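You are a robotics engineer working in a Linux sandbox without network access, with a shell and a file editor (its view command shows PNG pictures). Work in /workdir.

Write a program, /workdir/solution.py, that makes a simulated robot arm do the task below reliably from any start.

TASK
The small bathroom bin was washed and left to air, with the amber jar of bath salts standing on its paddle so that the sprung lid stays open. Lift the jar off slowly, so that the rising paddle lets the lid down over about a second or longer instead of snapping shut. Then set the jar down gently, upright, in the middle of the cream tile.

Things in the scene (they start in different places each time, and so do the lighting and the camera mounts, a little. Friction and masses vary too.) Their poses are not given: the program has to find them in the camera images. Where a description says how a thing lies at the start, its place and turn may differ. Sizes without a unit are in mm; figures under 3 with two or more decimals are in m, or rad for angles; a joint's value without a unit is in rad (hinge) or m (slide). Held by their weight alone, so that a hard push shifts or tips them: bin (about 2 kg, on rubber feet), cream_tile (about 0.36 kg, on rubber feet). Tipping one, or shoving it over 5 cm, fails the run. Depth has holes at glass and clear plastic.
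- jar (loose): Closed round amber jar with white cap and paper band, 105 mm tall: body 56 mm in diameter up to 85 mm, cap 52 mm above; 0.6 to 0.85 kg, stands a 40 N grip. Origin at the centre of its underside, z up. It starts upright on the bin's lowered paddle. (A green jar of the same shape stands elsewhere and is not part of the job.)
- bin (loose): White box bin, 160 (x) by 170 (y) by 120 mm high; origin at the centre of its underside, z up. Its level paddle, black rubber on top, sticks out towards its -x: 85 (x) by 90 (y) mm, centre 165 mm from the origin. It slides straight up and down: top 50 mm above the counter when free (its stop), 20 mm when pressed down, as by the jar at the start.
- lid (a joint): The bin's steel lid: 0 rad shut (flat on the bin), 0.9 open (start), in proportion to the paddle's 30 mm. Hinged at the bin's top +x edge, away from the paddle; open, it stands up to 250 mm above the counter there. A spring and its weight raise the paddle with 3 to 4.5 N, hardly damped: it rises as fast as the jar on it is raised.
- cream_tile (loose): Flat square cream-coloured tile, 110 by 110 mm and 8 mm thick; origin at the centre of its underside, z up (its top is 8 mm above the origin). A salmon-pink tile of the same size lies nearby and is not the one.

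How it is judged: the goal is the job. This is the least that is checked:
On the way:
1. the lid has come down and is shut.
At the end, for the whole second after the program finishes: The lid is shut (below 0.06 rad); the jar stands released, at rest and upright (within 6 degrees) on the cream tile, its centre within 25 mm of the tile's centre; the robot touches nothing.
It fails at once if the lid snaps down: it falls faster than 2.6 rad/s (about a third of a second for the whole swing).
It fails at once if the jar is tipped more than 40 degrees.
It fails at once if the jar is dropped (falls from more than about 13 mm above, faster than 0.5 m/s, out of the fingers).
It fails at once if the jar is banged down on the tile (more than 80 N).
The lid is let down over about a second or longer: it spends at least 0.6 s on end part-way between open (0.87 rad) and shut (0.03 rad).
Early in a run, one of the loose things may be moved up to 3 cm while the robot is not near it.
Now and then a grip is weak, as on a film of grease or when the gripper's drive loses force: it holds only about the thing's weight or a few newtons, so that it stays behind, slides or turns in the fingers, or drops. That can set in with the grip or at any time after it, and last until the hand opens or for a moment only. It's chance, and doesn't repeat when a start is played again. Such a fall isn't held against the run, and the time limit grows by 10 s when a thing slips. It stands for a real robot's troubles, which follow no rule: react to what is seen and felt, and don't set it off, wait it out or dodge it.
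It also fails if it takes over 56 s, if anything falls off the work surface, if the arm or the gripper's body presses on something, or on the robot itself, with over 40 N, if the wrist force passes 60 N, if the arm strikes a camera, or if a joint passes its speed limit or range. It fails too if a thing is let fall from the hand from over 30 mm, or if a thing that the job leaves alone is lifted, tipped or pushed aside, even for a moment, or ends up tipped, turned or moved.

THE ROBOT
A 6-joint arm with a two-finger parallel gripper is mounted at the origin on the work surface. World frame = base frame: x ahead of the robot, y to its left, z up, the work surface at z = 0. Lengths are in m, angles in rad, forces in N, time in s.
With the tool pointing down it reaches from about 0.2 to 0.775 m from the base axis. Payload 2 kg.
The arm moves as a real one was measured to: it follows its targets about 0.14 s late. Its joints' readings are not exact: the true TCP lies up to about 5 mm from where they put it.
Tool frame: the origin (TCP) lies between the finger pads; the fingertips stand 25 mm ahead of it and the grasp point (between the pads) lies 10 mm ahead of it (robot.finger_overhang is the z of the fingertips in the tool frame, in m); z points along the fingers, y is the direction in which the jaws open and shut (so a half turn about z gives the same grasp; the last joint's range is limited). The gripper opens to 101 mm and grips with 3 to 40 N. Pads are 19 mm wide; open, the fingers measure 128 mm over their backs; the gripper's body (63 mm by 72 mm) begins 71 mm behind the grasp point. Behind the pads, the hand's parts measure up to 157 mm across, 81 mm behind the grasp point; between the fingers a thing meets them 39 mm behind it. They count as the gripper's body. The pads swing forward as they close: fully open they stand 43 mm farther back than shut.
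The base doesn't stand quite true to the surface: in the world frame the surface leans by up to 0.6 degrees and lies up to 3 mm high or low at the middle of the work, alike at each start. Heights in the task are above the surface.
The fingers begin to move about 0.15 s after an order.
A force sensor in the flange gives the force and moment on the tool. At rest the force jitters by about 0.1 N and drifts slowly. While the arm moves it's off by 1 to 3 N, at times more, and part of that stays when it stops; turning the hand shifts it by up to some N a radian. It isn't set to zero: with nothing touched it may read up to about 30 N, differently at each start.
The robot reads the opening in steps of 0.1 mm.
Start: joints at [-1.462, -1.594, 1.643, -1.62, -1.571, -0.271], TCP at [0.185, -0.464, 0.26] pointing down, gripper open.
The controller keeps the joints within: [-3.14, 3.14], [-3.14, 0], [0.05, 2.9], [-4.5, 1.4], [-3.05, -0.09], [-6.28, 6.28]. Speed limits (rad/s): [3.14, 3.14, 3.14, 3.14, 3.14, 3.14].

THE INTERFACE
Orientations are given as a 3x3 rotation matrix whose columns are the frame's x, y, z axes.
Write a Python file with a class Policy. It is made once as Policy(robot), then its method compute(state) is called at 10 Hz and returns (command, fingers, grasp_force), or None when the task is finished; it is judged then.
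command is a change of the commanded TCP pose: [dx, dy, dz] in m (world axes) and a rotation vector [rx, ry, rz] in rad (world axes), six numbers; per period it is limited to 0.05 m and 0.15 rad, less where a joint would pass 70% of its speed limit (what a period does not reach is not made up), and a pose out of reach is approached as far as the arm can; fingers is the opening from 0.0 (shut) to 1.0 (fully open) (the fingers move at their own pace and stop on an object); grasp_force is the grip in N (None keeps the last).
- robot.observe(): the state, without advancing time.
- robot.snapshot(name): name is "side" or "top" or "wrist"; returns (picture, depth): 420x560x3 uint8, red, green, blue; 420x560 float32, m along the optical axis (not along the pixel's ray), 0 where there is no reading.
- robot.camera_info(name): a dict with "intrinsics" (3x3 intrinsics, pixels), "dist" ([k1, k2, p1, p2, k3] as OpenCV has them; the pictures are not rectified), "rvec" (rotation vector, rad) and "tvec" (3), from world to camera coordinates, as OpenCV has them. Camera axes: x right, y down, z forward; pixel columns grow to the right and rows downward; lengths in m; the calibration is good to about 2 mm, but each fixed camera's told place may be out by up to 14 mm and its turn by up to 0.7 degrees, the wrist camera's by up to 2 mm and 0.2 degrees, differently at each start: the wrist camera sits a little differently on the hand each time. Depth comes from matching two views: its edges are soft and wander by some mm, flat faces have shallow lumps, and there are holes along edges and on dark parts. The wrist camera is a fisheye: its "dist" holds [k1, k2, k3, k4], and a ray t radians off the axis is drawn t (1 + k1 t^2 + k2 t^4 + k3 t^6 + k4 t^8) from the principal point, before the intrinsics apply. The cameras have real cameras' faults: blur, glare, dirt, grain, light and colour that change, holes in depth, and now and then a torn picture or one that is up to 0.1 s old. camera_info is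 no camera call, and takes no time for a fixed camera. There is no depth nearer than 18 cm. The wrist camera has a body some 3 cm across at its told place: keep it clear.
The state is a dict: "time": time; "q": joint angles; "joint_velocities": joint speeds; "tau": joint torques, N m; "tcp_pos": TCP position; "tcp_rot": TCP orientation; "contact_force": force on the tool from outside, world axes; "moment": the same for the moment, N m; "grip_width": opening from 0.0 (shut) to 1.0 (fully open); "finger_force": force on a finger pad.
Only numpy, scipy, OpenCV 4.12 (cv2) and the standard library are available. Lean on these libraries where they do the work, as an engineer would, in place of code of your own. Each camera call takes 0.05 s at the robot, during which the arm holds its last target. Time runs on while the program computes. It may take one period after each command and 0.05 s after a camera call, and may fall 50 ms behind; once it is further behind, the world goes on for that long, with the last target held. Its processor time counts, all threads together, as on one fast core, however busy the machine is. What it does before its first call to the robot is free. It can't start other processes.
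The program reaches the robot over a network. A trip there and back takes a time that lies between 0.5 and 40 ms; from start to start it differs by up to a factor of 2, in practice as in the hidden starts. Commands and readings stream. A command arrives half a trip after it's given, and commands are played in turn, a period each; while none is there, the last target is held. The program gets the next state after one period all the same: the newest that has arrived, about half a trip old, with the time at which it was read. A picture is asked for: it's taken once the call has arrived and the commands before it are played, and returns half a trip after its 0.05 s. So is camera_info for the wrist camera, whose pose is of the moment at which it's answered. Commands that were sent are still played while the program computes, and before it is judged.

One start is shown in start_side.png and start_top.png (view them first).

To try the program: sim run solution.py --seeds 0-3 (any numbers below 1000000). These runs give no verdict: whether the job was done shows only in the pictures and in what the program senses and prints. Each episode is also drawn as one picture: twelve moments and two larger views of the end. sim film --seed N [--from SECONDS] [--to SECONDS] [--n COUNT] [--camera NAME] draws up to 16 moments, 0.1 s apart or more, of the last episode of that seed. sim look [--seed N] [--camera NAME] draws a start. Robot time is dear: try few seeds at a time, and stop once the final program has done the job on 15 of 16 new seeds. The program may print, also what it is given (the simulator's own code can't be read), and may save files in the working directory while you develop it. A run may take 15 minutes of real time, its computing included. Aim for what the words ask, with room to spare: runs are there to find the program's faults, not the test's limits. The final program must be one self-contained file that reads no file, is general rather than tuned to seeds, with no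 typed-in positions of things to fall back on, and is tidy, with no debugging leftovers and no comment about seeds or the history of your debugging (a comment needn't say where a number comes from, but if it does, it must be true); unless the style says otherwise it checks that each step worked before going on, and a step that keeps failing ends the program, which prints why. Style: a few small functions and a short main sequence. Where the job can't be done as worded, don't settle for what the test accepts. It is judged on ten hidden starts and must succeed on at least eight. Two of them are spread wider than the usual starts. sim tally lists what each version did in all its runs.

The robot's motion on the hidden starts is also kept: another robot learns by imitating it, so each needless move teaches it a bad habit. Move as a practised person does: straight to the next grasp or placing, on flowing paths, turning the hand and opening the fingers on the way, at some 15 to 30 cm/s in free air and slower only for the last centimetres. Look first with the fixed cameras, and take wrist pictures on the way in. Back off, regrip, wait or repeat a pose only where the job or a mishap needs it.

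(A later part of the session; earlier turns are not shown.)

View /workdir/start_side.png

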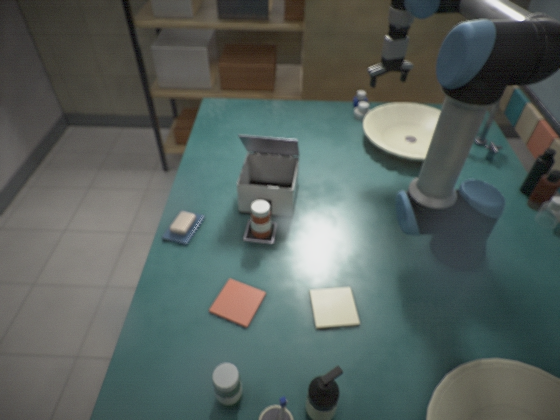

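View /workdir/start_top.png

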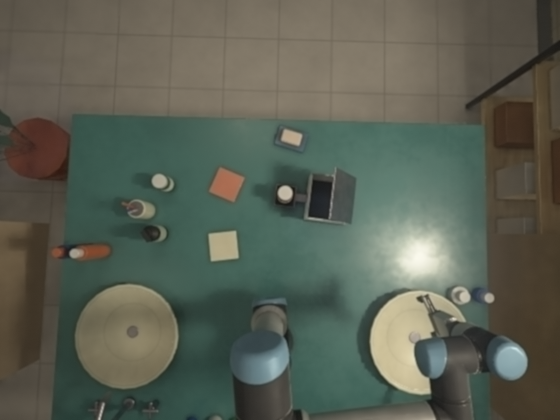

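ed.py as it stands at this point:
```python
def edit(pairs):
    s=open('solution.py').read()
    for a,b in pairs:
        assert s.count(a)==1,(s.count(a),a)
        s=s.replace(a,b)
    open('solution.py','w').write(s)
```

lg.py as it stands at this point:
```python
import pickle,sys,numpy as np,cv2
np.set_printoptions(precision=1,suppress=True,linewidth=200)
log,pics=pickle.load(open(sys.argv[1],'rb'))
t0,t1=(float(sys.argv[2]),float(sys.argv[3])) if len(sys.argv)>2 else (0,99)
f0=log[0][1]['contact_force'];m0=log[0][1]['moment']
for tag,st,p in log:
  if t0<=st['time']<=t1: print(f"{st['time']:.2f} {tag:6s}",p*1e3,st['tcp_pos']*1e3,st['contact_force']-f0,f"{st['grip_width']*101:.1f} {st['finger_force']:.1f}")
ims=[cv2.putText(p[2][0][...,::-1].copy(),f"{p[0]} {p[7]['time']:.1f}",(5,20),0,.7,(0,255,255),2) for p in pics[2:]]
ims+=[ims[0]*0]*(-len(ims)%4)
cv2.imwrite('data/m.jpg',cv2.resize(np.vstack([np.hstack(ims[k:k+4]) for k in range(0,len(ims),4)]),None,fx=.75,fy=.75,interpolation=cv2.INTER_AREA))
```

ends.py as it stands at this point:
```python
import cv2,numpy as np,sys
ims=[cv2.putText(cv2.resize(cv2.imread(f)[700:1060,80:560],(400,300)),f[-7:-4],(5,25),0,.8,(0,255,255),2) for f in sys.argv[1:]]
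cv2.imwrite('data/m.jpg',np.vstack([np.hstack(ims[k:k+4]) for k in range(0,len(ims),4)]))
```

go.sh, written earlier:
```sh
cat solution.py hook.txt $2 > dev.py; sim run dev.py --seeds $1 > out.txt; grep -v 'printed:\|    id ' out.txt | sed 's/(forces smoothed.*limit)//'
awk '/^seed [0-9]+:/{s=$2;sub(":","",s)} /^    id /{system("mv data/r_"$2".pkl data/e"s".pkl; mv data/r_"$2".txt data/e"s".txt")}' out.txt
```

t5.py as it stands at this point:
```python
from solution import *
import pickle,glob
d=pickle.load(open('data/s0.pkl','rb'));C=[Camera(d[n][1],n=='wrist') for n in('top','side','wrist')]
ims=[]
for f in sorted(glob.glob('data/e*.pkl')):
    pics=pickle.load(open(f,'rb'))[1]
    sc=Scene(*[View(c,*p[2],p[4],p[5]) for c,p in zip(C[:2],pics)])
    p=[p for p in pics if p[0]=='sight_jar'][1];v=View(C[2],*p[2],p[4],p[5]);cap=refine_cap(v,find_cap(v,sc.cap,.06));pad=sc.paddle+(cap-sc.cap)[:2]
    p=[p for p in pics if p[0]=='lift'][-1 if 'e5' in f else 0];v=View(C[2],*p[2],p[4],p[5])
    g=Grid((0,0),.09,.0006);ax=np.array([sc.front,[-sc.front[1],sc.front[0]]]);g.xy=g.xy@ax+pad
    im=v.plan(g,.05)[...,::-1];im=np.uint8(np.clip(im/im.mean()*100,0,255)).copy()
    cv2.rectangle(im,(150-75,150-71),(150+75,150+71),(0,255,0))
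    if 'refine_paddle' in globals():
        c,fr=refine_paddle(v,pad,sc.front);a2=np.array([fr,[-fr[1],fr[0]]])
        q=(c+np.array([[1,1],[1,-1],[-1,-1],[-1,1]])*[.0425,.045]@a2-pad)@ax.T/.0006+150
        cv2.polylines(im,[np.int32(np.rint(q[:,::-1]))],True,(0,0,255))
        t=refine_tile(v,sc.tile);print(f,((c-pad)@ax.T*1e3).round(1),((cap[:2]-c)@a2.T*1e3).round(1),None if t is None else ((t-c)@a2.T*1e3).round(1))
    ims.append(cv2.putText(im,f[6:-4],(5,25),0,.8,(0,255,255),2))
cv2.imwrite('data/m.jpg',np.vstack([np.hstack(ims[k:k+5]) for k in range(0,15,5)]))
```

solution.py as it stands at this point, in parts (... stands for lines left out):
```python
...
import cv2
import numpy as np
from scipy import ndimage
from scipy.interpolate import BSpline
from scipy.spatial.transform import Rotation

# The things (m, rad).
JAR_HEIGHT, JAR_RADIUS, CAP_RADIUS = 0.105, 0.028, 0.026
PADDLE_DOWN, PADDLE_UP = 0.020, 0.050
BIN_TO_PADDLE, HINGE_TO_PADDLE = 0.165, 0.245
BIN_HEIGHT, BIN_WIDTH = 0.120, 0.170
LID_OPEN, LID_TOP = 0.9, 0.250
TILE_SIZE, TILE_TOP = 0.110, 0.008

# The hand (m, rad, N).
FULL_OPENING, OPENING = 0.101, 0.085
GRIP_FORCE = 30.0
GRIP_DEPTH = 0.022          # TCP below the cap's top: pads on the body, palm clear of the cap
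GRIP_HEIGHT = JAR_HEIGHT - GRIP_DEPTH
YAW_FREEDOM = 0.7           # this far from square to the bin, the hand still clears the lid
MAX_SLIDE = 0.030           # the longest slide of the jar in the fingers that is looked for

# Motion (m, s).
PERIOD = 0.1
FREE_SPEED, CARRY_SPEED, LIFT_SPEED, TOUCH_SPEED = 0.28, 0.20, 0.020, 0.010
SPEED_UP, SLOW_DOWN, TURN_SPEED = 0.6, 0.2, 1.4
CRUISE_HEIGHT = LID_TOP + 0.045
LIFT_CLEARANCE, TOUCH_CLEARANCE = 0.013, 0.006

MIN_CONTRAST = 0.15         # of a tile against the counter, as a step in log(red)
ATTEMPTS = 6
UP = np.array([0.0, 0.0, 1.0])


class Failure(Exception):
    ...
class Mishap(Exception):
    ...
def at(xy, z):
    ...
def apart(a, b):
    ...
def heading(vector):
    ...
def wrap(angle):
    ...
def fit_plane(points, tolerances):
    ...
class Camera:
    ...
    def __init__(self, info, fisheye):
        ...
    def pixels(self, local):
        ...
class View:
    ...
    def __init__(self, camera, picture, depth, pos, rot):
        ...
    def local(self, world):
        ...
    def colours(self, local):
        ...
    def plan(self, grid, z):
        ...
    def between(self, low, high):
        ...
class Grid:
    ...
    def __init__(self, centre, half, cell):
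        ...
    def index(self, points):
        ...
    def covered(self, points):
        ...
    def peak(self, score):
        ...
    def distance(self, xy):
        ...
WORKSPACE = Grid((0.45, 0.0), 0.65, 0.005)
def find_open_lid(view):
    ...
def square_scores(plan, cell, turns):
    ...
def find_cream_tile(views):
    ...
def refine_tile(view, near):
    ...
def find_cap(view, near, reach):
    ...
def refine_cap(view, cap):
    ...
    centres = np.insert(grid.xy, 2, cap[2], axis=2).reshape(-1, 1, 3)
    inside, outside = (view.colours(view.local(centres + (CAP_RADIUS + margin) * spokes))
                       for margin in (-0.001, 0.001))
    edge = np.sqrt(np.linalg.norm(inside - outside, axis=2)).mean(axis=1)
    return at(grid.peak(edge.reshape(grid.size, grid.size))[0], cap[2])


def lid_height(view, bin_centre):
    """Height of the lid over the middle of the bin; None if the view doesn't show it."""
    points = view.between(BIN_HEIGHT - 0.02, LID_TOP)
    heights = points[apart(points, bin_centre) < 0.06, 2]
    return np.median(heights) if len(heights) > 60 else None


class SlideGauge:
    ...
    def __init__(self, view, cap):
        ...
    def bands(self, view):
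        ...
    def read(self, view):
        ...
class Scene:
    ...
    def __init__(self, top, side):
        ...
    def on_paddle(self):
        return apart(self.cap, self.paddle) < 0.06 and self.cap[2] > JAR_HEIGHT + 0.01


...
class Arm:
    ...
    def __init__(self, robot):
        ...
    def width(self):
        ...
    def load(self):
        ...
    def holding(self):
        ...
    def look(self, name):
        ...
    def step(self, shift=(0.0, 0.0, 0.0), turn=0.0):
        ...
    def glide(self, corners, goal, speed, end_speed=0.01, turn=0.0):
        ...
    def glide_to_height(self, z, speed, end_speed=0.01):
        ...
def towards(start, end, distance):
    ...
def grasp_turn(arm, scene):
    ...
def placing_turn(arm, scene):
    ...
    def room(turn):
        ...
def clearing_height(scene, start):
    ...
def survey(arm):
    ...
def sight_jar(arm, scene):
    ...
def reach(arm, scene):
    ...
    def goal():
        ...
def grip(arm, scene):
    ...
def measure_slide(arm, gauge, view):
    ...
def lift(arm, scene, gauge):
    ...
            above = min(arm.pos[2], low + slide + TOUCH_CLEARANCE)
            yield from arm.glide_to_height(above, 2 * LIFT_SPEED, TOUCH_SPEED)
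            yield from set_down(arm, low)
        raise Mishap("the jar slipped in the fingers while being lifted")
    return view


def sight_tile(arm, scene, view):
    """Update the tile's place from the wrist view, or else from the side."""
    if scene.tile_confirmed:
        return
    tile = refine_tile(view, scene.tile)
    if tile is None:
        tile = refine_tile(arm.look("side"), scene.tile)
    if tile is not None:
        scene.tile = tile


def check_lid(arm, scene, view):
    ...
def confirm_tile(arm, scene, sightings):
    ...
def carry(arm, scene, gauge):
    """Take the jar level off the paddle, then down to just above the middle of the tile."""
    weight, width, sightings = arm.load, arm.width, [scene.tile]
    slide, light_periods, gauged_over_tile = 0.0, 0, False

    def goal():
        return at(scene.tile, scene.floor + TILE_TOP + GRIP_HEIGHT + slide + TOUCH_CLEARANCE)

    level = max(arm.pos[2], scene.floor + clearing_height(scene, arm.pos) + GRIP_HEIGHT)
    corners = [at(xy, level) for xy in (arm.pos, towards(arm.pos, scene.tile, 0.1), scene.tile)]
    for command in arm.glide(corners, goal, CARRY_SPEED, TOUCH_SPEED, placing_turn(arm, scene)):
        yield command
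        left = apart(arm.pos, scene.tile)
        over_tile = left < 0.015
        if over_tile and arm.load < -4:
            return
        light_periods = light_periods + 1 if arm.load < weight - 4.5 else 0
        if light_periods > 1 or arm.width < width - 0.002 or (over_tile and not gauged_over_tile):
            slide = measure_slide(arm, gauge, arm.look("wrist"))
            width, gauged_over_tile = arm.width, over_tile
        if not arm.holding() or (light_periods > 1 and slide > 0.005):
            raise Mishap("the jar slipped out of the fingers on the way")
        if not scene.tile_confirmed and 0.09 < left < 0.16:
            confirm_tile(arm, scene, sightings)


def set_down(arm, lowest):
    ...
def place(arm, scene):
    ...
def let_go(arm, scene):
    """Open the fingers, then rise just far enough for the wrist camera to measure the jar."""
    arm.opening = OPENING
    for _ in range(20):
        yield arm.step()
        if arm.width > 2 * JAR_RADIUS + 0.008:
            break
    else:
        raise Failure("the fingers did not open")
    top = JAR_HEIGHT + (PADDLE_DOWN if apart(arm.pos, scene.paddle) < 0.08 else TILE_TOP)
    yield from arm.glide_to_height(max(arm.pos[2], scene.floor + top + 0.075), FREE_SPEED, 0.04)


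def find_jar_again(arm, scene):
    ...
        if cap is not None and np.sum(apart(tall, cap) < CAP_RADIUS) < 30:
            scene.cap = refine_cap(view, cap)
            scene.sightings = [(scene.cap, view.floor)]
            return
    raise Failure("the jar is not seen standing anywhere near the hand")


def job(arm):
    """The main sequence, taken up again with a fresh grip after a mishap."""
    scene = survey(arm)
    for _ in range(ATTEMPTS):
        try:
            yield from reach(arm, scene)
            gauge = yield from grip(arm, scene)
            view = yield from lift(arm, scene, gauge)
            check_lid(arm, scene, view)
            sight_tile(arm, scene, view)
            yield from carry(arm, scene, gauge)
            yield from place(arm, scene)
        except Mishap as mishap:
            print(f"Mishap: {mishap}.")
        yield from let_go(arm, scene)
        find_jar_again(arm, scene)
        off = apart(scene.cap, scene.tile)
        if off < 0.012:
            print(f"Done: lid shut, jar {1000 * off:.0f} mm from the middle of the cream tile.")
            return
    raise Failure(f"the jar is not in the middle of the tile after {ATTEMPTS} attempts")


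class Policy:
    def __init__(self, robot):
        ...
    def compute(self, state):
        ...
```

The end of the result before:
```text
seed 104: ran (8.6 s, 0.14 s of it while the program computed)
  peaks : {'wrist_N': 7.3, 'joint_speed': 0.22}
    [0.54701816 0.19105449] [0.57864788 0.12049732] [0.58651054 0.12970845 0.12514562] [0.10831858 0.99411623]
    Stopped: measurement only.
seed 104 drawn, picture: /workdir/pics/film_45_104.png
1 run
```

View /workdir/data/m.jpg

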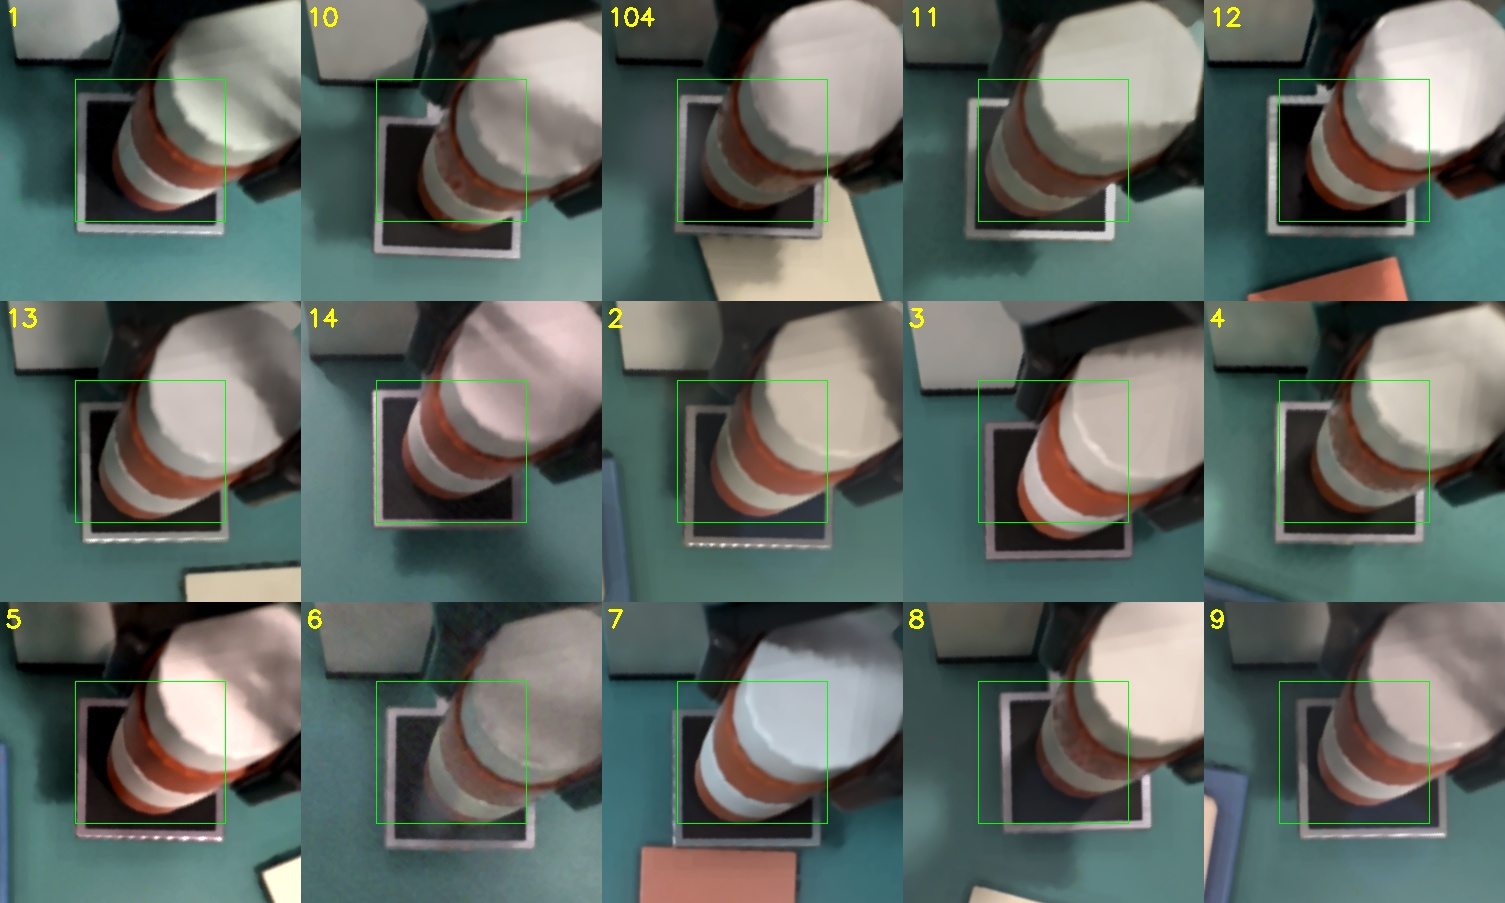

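```bash
cd /workdir; python3 - <<'E'
from ed import edit
edit([('PADDLE_DOWN, PADDLE_UP = 0.020, 0.050','PADDLE_SIZE, PADDLE_RIM = np.array([0.085, 0.090]), 0.005\nPADDLE_DOWN, PADDLE_UP = 0.020, 0.050'),
('LIFT_CLEARANCE, TOUCH_CLEARANCE = 0.013, 0.006','LIFT_CLEARANCE, TOUCH_CLEARANCE, PADDLE_CLEARANCE = 0.013, 0.006, 0.005'),
('def lid_height(','''def paddle_gap(xy, centre, front):
    """How far points lie outside the paddle's outline; negative inside it."""
    axes = np.array([front, [-front[1], front[0]]])
    beyond = np.abs((xy - centre) @ axes.T) - PADDLE_SIZE / 2
    return np.linalg.norm(np.maximum(beyond, 0), axis=-1) + np.minimum(beyond.max(axis=-1), 0)


def refine_paddle(view, near, front):
    """(centre, front) of the raised paddle, from the pale rim around its black rubber."""
    grid, patch = Grid(near, 0.11, 0.001), Grid((0, 0), 0.065, 0.001)
    red, fits = np.log(view.plan(grid, PADDLE_UP)[..., 0] + 10), []
    for angle in heading(front) + np.linspace(-0.08, 0.08, 5):
        direction = np.array([np.cos(angle), np.sin(angle)])
        band = np.floor(-paddle_gap(patch.xy, 0, direction) / PADDLE_RIM)
        rim, rubber = band == 0, band == 1
        score = cv2.filter2D(red, -1, rim / rim.sum() - rubber / rubber.sum())
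        fits.append((*grid.peak(score * (grid.distance(near) < 0.035)), direction))
    centre, _, direction = max(fits, key=lambda fit: fit[1])
    return centre, direction


def lid_height('''),
('''        return apart(self.cap, self.paddle) < 0.06 and self.cap[2] > JAR_HEIGHT + 0.01
''','''        return paddle_gap(self.cap[:2], self.paddle, self.front) < JAR_RADIUS / 2

    def spot(self):
        """The tile's middle or, if the paddle overhangs that, the nearest place clear of it."""
        grid = Grid(self.tile, TILE_SIZE / 2, 0.001)
        room = paddle_gap(grid.xy, self.paddle, self.front) - JAR_RADIUS - PADDLE_CLEARANCE
        return grid.peak(10 * np.minimum(room, 0) - grid.distance(self.tile))[0]
'''),
('''def sight_tile(arm, scene, view):
    """Update the tile's place from the wrist view, or else from the side."""
''','''def sight_target(arm, scene, view):
    """Update the paddle's and the tile's places from the wrist view of the lifted jar."""
    if scene.on_paddle():
        scene.paddle, scene.front = refine_paddle(view, scene.cap, scene.front)
'''),
('            sight_tile(arm','            sight_target(arm'),
('return at(scene.tile, scene.floor + TILE_TOP','return at(scene.spot(), scene.floor + TILE_TOP'),
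('towards(arm.pos, scene.tile, 0.1), scene.tile)]','towards(arm.pos, goal(), 0.1), goal())]'),
('left = apart(arm.pos, scene.tile)','left = apart(arm.pos, goal())'),
('down to just above the middle of the tile','down to just above its spot on the tile'),
('apart(arm.pos, scene.paddle) < 0.08','apart(arm.pos, scene.paddle) < 0.06'),
('''        off = apart(scene.cap, scene.tile)
        if off < 0.012:
''','''        if apart(scene.cap, scene.spot()) < 0.012:
            if apart(scene.spot(), scene.tile) > 0.002:
                print("The paddle overhangs the tile: the jar cannot stand in its very middle.")
            off = apart(scene.cap, scene.tile)
'''),
])
E
sed -i 's/refine_paddle(v,pad,/refine_paddle(v,cap,/' t5.py; python3 t5.py
```

View /workdir/data/m.jpg

```text
data/e1.pkl [7.2 1.2] [2.1 0.6] [162.7  48.6]
data/e10.pkl [21.6 -0.5] [0.8 3.5] [158.6 180.6]
data/e104.pkl [8.3 0. ] [ 2.  -6.8] [56.7 41.6]
data/e11.pkl [10.2 -6.4] [ 4.1 -8.9] [ 236. -129.]
data/e12.pkl [ 8.4 -6. ] [1.4 1.7] [  85.3 -234.9]
data/e13.pkl [11.6  3.5] [ 4.  -8.6] [113.1  92.4]
data/e14.pkl [ 3.4 -1.3] [-1.  -2.8] None
data/e2.pkl [14.5  5.5] [ 0.1 -6.3] [177.  144.3]
data/e3.pkl [21.7  4. ] [ 5. -1.] [285.8 -19. ]
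data/e4.pkl [12.  -1.5] [-1.4  0.2] [194.7  78.6]
data/e5.pkl [9.1 1.2] [5.  0.6] [ 93.3 160.8]
data/e6.pkl [14.7  6.6] [3.  2.1] [ 203.9 -163.2]
data/e7.pkl [13.7 -2.2] [ 3.5 -8.2] [175.2 167.6]
data/e8.pkl [ 4.4 14. ] [ 0.8 -2.1] [144.3 -29.2]
data/e9.pkl [ 8.7 11.6] [-2.  -8.3] [262.8 234. ]
```

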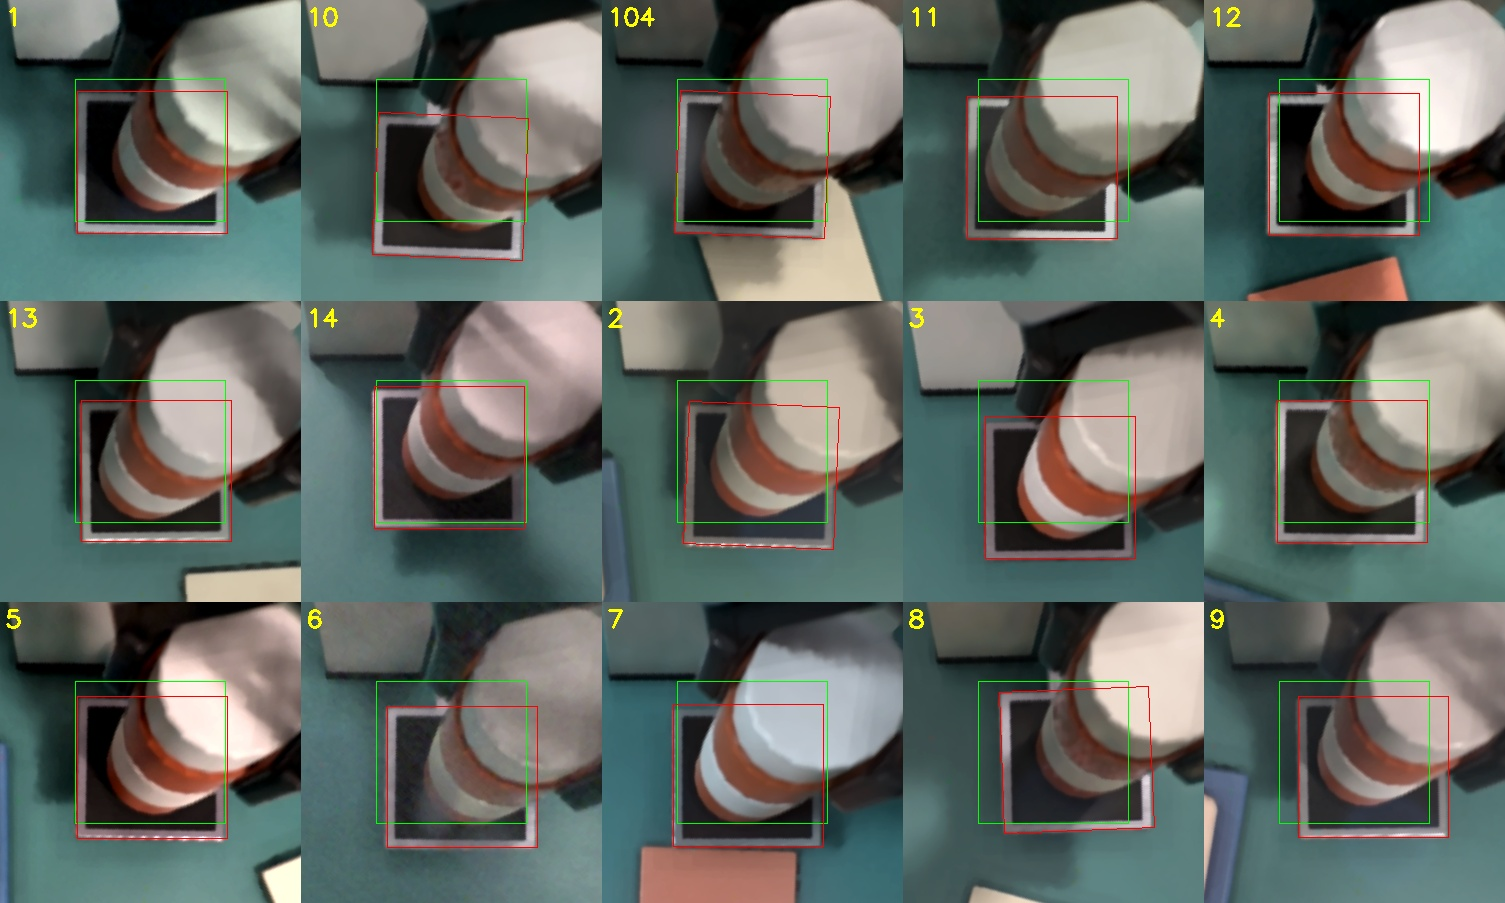

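```bash
cd /workdir; python3 - <<'E'
from ed import edit
s=open('solution.py').read()
old=s[s.index('        if apart(scene.cap, scene.spot()) < 0.012:'):s.index('    raise Failure(f"the jar is not in the middle')]
edit([(old,'''        if in_place(scene):
            return report(scene)
'''),
('def job(arm):','''def in_place(scene):
    """Is the jar on its spot? The farther that is from the tile's middle, the less leeway."""
    spot = scene.spot()
    return apart(scene.cap, spot) < np.clip(TILE_MIDDLE - apart(spot, scene.tile), 0.005, 0.012)


def report(scene):
    off = apart(scene.cap, scene.tile)
    where = f"the jar stands {1000 * off:.0f} mm from the centre of the cream tile"
    if apart(scene.spot(), scene.tile) > 0.002:
        where += ", as near as the overhanging paddle allows"
    if off > TILE_MIDDLE:
        raise Failure(where)
    print(f"Done: the lid is shut and {where}.")


def job(arm):'''),
('TILE_SIZE, TILE_TOP = 0.110, 0.008','TILE_SIZE, TILE_TOP, TILE_MIDDLE = 0.110, 0.008, 0.025')])
E
for s in 104 101 106; do bash go.sh $s;  tr '\n' ';' <data/e$s.txt; echo; done; python3 lg.py data/e104.pkl 6.8 10.3; sim film --seed 104 --from 4.8 --to 10.8 --n 16 --camera side
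```

```text
seed 104: ran (12.12 s, 0.23 s of it while the program computed)
  peaks : {'wrist_N': 16.07, 'joint_speed': 0.22}
    Done: the lid is shut and the jar stands 19 mm from the centre of the cream tile, as near as the overhanging paddle allows.
seed 104 drawn, picture: /workdir/pics/film_46_104.png
1 run
0.06 find_cap [587.4, 124.1, 120.2];0.06 find_cap [590.4, 141.4, 123.6];0.06 find_cream_tile [573.0, 209.1];0.06 grasp_turn 1953.2;3.0 floor 0.4;3.0 find_cap [587.6, 129.2, 125.0];3.36 floor 1.0;3.36 find_cap [589.0, 132.4, 125.1];5.02 floor -0.6;7.28 floor -0.6;7.28 slide 0.0;7.28 lid_height 124.5;7.28 refine_tile [547.0, 191.1];7.28 clearing_height 28.0;7.28 placing_turn 0.0;7.99 floor -0.2;7.99 slide 0.0;10.76 floor -0.4;10.76 find_cap [550.8, 212.2, 113.6];
seed 101: ran (11.98 s, 0.23 s of it while the program computed)
  peaks : {'wrist_N': 18.71, 'joint_speed': 0.23}
    Done: the lid is shut and the jar stands 1 mm from the centre of the cream tile.
seed 101 drawn, picture: /workdir/pics/film_47_101.png
1 run
0.06 find_cap [541.4, 1.7, 123.5];0.06 find_cap [545.2, -1.1, 122.8];0.06 find_cream_tile [542.6, 137.4];0.06 grasp_turn 1849.2;2.59 floor 0.7;2.59 find_cap [540.5, 0.1, 125.3];2.95 floor 1.0;2.95 find_cap [541.7, 2.9, 125.2];4.61 floor -0.6;6.87 floor -0.6;6.87 slide 0.0;6.87 lid_height 124.8;6.87 refine_tile [512.6, 147.4];6.87 clearing_height 28.0;6.87 placing_turn 0.0;7.08 floor -0.3;7.08 refine_tile [512.6, 147.4];7.95 floor -0.3;7.95 slide 0.0;10.62 floor -0.3;10.62 find_cap [516.0, 149.1, 113.6];
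seed 106: ran (12.05 s, 0.23 s of it while the program computed)
  peaks : {'wrist_N': 8.45, 'joint_speed': 0.2}
    Done: the lid is shut and the jar stands 1 mm from the centre of the cream tile.
seed 106 drawn, picture: /workdir/pics/film_48_106.png
1 run
0.06 find_cap [679.8, 10.6, 123.6];0.06 find_cap [677.3, 36.3, 123.5];0.06 find_cream_tile [706.8, 116.4];0.06 grasp_turn 1882.0;2.89 floor 0.5;2.89 find_cap [675.7, 26.1, 125.2];3.25 floor 0.4;3.25 find_cap [679.5, 29.9, 125.0];4.92 floor -1.3;7.18 floor -1.2;7.18 slide 0.0;7.18 lid_height 124.0;7.18 refine_tile [724.8, 102.4];7.18 clearing_height 48.0;7.18 placing_turn 0.0;7.92 floor -1.4;7.92 slide 0.0;10.68 floor 1.2;10.68 find_cap [727.5, 103.6, 113.3];
6.88 lift   [586.6 130.  142. ] [586.1 129.9 136.6] [-2.5  2.9 -7.6] 54.4 33.4
6.97 lift   [586.6 130.  144. ] [586.1 130.  138.5] [-2.8  3.  -7.6] 54.4 33.4
7.08 lift   [586.6 130.  146. ] [586.1 130.  140.5] [-2.9  2.8 -7.4] 54.4 33.4
7.17 lift   [586.6 130.  147. ] [586.1 130.  142.5] [-3.3  2.6 -7.3] 54.4 33.4
7.28 carry  [584.  135.4 147. ] [586.1 130.  144.4] [-3.1  2.5 -7.7] 54.4 33.4
7.49 carry  [578.8 146.2 147. ] [586.  130.4 146.1] [-2.2  1.9 -7.4] 54.4 33.4
7.59 carry  [571.  162.4 147. ] [584.  134.4 146.2] [-1.6  0.7 -6.9] 54.4 33.4
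7.69 carry  [562.6 179.7 147. ] [579.7 143.4 146.2] [-2.2  0.4 -7.6] 54.4 33.4
7.79 carry  [555.2 195.2 147. ] [573.1 157.4 146.2] [-2.3  2.1 -7.4] 54.4 33.4
7.89 carry  [548.6 208.9 147. ] [565.3 173.6 146.3] [-1.6  3.1 -7.2] 54.4 33.4
7.99 carry  [548.  210.1 135.1] [557.7 189.4 146.3] [-2.1  2.8 -6.8] 54.4 33.4
8.16 carry  [548.  210.1 123.8] [549.4 206.7 145.3] [-2.3  3.  -4.9] 54.4 33.4
8.26 carry  [548.  210.1 114.6] [548.2 209.2 137.6] [-3.5  2.7 -5.9] 54.4 33.4
8.36 carry  [548.  210.1 107.4] [547.7 209.8 127.2] [-3.3  2.6 -7.3] 54.4 33.4
8.46 carry  [548.  210.1 102.2] [547.6 209.9 117.5] [-3.1  2.3 -7.3] 54.4 33.4
8.56 carry  [548.  210.1  99. ] [547.5 210.  109.6] [-1.9  2.9 -6.6] 54.4 33.4
8.66 carry  [548.  210.1  98. ] [547.5 210.  103.7] [-2.4  3.  -7.1] 54.4 33.4
8.76 place  [548.  210.1  97. ] [547.5 210.   99.8] [-2.6  2.9 -7. ] 54.4 33.4
8.86 place  [548.  210.1  96. ] [547.5 210.   97.9] [-3.1  2.4 -7.1] 54.4 33.4
8.96 place  [548.  210.1  95. ] [547.5 210.   96.7] [-2.5  3.  -6.8] 54.4 33.4
9.06 place  [548.  210.1  94. ] [547.5 210.   95.7] [-2.5  2.4 -7. ] 54.4 33.4
9.16 place  [548.  210.1  93. ] [547.5 210.   94.6] [-2.7  2.3 -6.5] 54.4 33.4
9.26 place  [548.  210.1  92. ] [547.5 210.   93.6] [-2.2  2.6 -5.5] 54.4 33.4
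9.36 place  [548.  210.1  93.4] [547.8 210.1  93.4] [-8.5  2.2  9.9] 54.4 34.8
9.46 let_go [548.  210.1  93.4] [547.9 210.3  93.3] [-10.2   1.8  15. ] 54.4 35.3
9.56 let_go [548.  210.1  93.4] [547.8 210.2  93.4] [-8.   1.9  7.1] 54.4 34.6
9.66 let_go [548.  210.1  93.4] [547.8 210.1  93.2] [-2.2  2.6  0.3] 58.4 0.0
9.76 let_go [548.  210.1  99.4] [548.  210.1  93.3] [-2.5  2.5  0.7] 71.0 0.0
9.86 let_go [548.  210.1 111.4] [547.9 210.   93.9] [-2.2  2.5  0.1] 83.6 0.0
9.96 let_go [548.  210.1 128.4] [547.9 210.   98.2] [-2.8  2.4 -0.7] 84.9 0.0
10.06 let_go [548.  210.1 143.5] [547.9 210.  108.1] [-3.2  2.3 -0.4] 84.9 0.0
10.16 let_go [548.  210.1 156.6] [548.1 210.  122.6] [-2.7  2.7  0.8] 84.9 0.0
10.26 let_go [548.  210.1 167.7] [548.2 210.1 137.8] [-2.6  3.1  1. ] 84.9 0.0
picture: /workdir/pics/part_0_104.png
```

View /workdir/pics/part_0_104.png

```bash
cd /workdir; python3 lg.py data/e106.pkl 7.2 9.5
```

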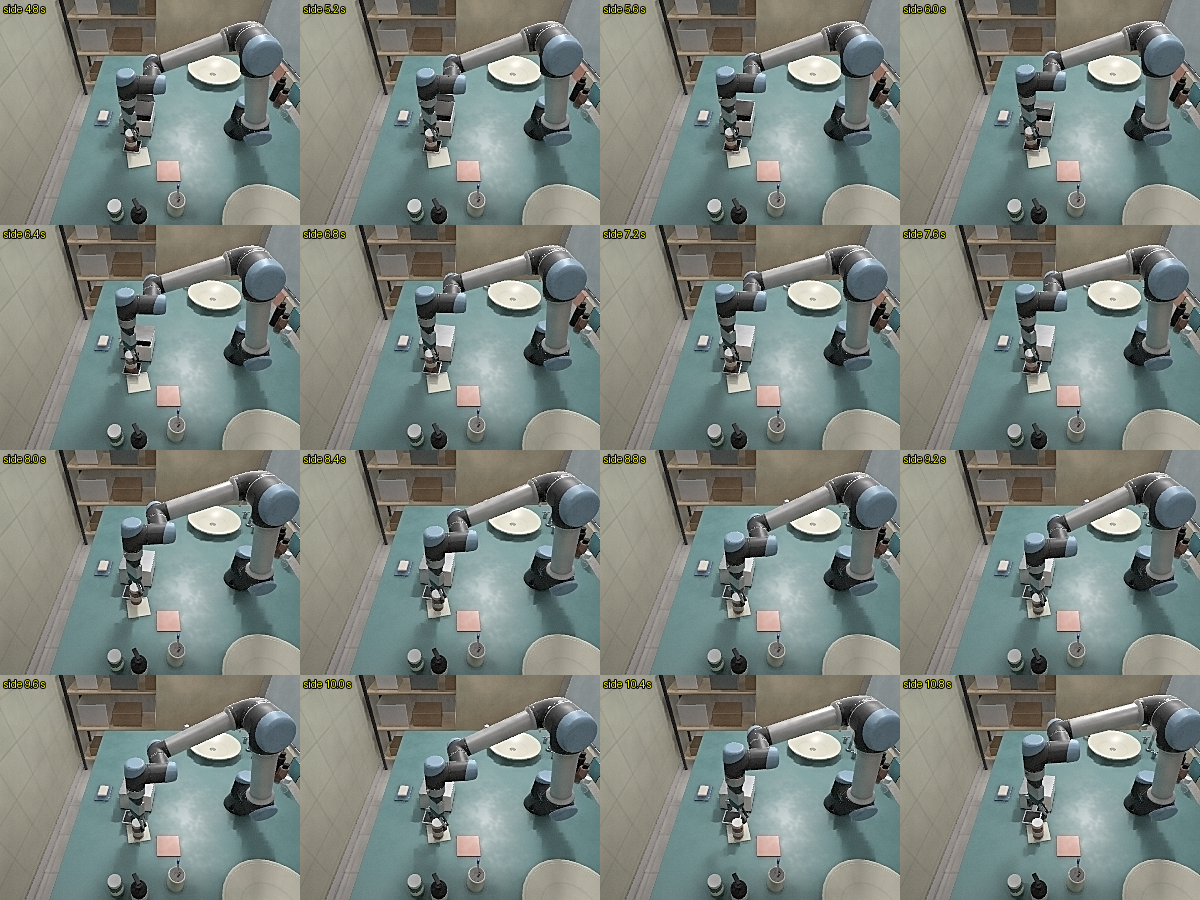

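```text
7.42 carry  [686.8  43.5 146.4] [676.9  28.7 145.4] [-4.7 -6.3 -7.5] 54.6 33.6
7.52 carry  [696.6  58.6 146.4] [679.1  32.  145.5] [-4.  -6.8 -7.8] 54.6 33.6
7.62 carry  [706.9  74.7 146.4] [684.3  39.9 145.5] [-5.1 -7.5 -7.1] 54.6 33.6
7.72 carry  [716.2  89.1 146.4] [692.5  52.5 145.6] [-3.9 -6.2 -6.7] 54.6 33.6
7.82 carry  [724.4 101.8 146.4] [702.2  67.5 145.6] [-3.2 -5.4 -7.6] 54.6 33.6
7.92 carry  [724.8 102.4 134. ] [711.7  82.3 145.5] [-4.7 -5.4 -7.1] 54.6 33.6
8.08 carry  [724.8 102.4 122.9] [722.6  99.5 144.7] [-3.6 -5.4 -5.9] 54.6 33.7
8.18 carry  [724.8 102.4 113.7] [724.  101.8 137.2] [-3.6 -5.1 -6.4] 54.6 33.6
8.28 carry  [724.8 102.4 106.6] [724.3 102.3 126.7] [-3.6 -5.1 -7.6] 54.6 33.6
8.38 carry  [724.8 102.4 101.5] [724.3 102.4 116.9] [-3.9 -5.4 -7.8] 54.6 33.6
8.48 carry  [724.8 102.4  98.3] [724.2 102.5 109. ] [-3.8 -5.3 -7.7] 54.6 33.6
8.58 carry  [724.8 102.4  97.4] [724.2 102.4 103. ] [-3.8 -6.8 -8.1] 54.6 33.6
8.68 place  [724.8 102.4  96.4] [724.2 102.4  99. ] [-4.2 -5.9 -7.9] 54.6 33.6
8.78 place  [724.8 102.4  95.4] [724.2 102.5  97. ] [-4.1 -6.  -7.2] 54.6 33.6
8.88 place  [724.8 102.4  94.4] [724.3 102.4  95.9] [-4.1 -5.9 -7.4] 54.6 33.6
8.98 place  [724.8 102.4  93.4] [724.2 102.4  94.8] [-3.9 -6.  -7.6] 54.6 33.6
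9.08 place  [724.8 102.4  92.4] [724.3 102.5  93.8] [-4.  -6.3 -7.2] 54.6 33.6
9.18 place  [724.8 102.4  91.4] [724.3 102.5  92.8] [-4.1 -5.9 -6.7] 54.6 33.6
9.28 place  [724.8 102.4  92.4] [724.4 102.5  92.4] [-7.3 -5.6  2.6] 54.6 34.4
9.38 let_go [724.8 102.4  92.4] [724.6 102.6  92.3] [-9.2 -5.2  7.9] 54.6 34.8
9.48 let_go [724.8 102.4  92.4] [724.5 102.6  92.4] [-7.7 -5.7  4.2] 54.6 34.5
```

```bash
cd /workdir; awk 'length>100' solution.py; sim run solution.py --seeds 200-215 | grep -v 'printed:\|drawn' | sed 's/(forces smoothed.*limit)//'; sim tally | tail -3; python3 ends.py pics/film_*_2[01][0-9].png
```

View /workdir/data/m.jpg

```text
seed 200: ran (12.83 s, 0.24 s of it while the program computed)
  peaks : {'wrist_N': 14.12, 'joint_speed': 0.23}
    Done: the lid is shut and the jar stands 1 mm from the centre of the cream tile.
seed 201: ran (12.81 s, 0.23 s of it while the program computed)
  peaks : {'wrist_N': 14.08, 'joint_speed': 0.2}
    Done: the lid is shut and the jar stands 1 mm from the centre of the cream tile.
seed 202: ran (12.19 s, 0.26 s of it while the program computed)
  peaks : {'wrist_N': 19.88, 'joint_speed': 0.24}
    Done: the lid is shut and the jar stands 1 mm from the centre of the cream tile.
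seed 203: ran (12.46 s, 0.23 s of it while the program computed)
  peaks : {'wrist_N': 11.64, 'joint_speed': 0.24}
    Done: the lid is shut and the jar stands 1 mm from the centre of the cream tile.
seed 204: ran (12.77 s, 0.17 s of it while the program computed)
  peaks : {'wrist_N': 24.26, 'joint_speed': 0.21}
    Done: the lid is shut and the jar stands 1 mm from the centre of the cream tile.
seed 205: ran (12.68 s, 0.22 s of it while the program computed)
  peaks : {'wrist_N': 24.13, 'joint_speed': 0.22}
    Done: the lid is shut and the jar stands 2 mm from the centre of the cream tile.
seed 206: ran (13.38 s, 0.23 s of it while the program computed)
  peaks : {'wrist_N': 16.55, 'joint_speed': 0.27}
    Done: the lid is shut and the jar stands 1 mm from the centre of the cream tile.
seed 207: ran (12.84 s, 0.28 s of it while the program computed)
  peaks : {'wrist_N': 31.6, 'joint_speed': 0.29}
    Done: the lid is shut and the jar stands 1 mm from the centre of the cream tile.
seed 208: ran (13.34 s, 0.21 s of it while the program computed)
  peaks : {'wrist_N': 18.11, 'joint_speed': 0.24}
    Done: the lid is shut and the jar stands 1 mm from the centre of the cream tile.
seed 209: ran (16.75 s, 0.26 s of it while the program computed)
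  peaks : {'wrist_N': 10.64, 'joint_speed': 0.2}
    Mishap: the jar slipped in the fingers while being lifted.
    Done: the lid is shut and the jar stands 0 mm from the centre of the cream tile.
seed 210: ran (12.71 s, 0.22 s of it while the program computed)
  peaks : {'wrist_N': 11.68, 'joint_speed': 0.21}
    Done: the lid is shut and the jar stands 2 mm from the centre of the cream tile.
seed 211: ran (13.5 s, 0.21 s of it while the program computed)
  peaks : {'wrist_N': 20.98, 'joint_speed': 0.29}
    Done: the lid is shut and the jar stands 0 mm from the centre of the cream tile.
seed 212: ran (13.31 s, 0.12 s of it while the program computed)
  peaks : {'wrist_N': 15.07, 'joint_speed': 0.29}
    Done: the lid is shut and the jar stands 1 mm from the centre of the cream tile.
seed 213: ran (12.53 s, 0.24 s of it while the program computed)
  peaks : {'wrist_N': 20.61, 'joint_speed': 0.25}
    Done: the lid is shut and the jar stands 2 mm from the centre of the cream tile.
seed 214: ran (13.78 s, 0.28 s of it while the program computed)
  peaks : {'wrist_N': 13.63, 'joint_speed': 0.3}
    Done: the lid is shut and the jar stands 1 mm from the centre of the cream tile.
seed 215: ran (12.62 s, 0.23 s of it while the program computed)
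  peaks : {'wrist_N': 12.78, 'joint_speed': 0.28}
    Done: the lid is shut and the jar stands 1 mm from the centre of the cream tile.
16 run
version 11, dev.py: 1 runs, on seeds 104; peak wrist force 7 N, highest fall 0 mm, largest shift of a thing to be left alone 0 mm
version 12, dev.py: 3 runs, on seeds 101,104,106; peak wrist force 19 N, highest fall 0 mm, largest shift of a thing to be left alone 0 mm
version 13, solution.py as it stands: 16 runs, on seeds 200-215; peak wrist force 32 N, highest fall 0 mm, largest shift of a thing to be left alone 0 mm
```

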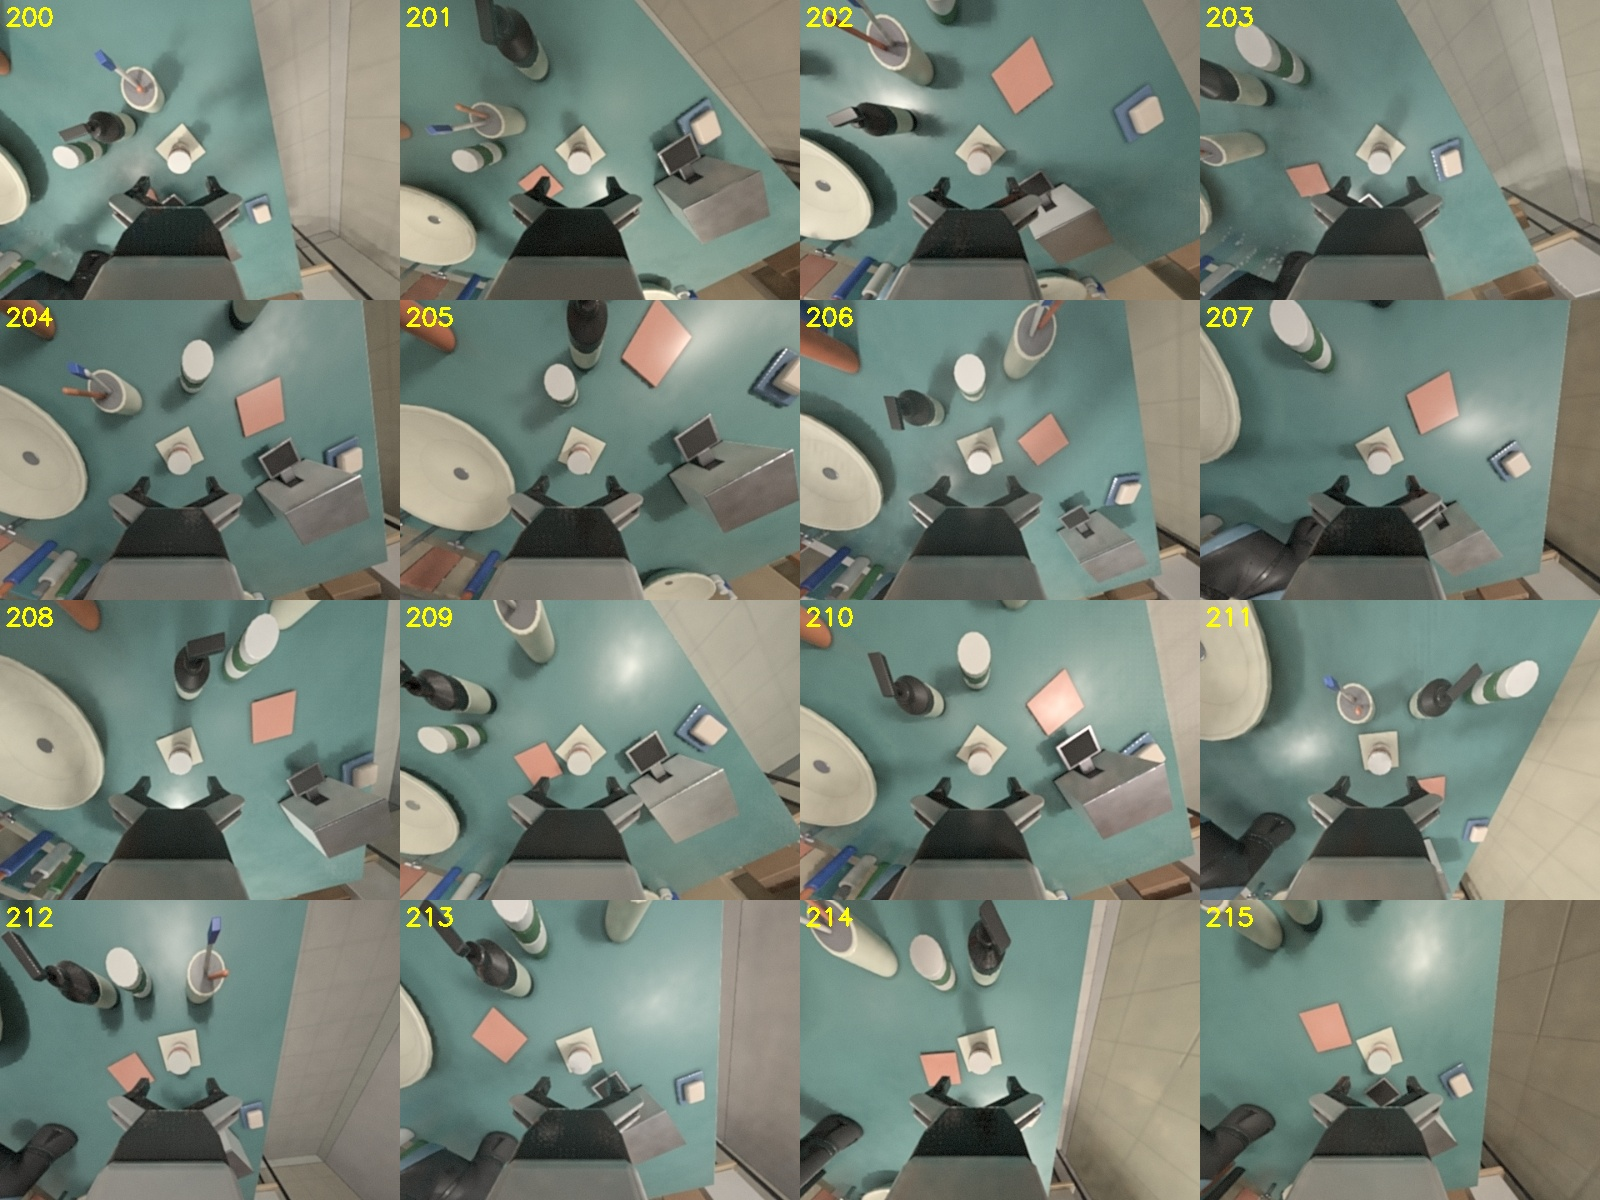

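```bash
cd /workdir; rm -rf data __pycache__ probe.py try1.py dev.py v.py v2.py t[1-5].py lg.py mm.py ed.py ends.py go.sh hook.txt weak.txt w.txt out.txt; ls; grep -n '#\|import\|open(' solution.py; sim tally | tail -1
```

```text
pics
solution.py
start_side.png
start_top.png
2:import cv2
3:import numpy as np
4:from scipy import ndimage
5:from scipy.interpolate import BSpline
6:from scipy.spatial.transform import Rotation
8:# The things (m, rad).
17:# The hand (m, rad, N).
20:GRIP_DEPTH = 0.022          # TCP below the cap's top: pads on the body, palm clear of the cap
22:YAW_FREEDOM = 0.7           # this far from square to the bin, the hand still clears the lid
23:MAX_SLIDE = 0.030           # the longest slide of the jar in the fingers that is looked for
25:# Motion (m, s).
32:MIN_CONTRAST = 0.15         # of a tile against the counter, as a step in log(red)
72:# ---------------------------------------------------------------- seeing
327:        self.floor = 0.0        # the counter's height by the arm's own readings
328:        self.sightings = []     # (cap, floor) from the wrist since the jar was last touched
340:# ---------------------------------------------------------------- moving
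372:        # The hand's pose when the picture was taken, about 0.06 s before the call returned.
444:# ---------------------------------------------------------------- the steps
version 13, solution.py as it stands: 16 runs, on seeds 200-215; peak wrist force 32 N, highest fall 0 mm, largest shift of a thing to be left alone 0 mm
```

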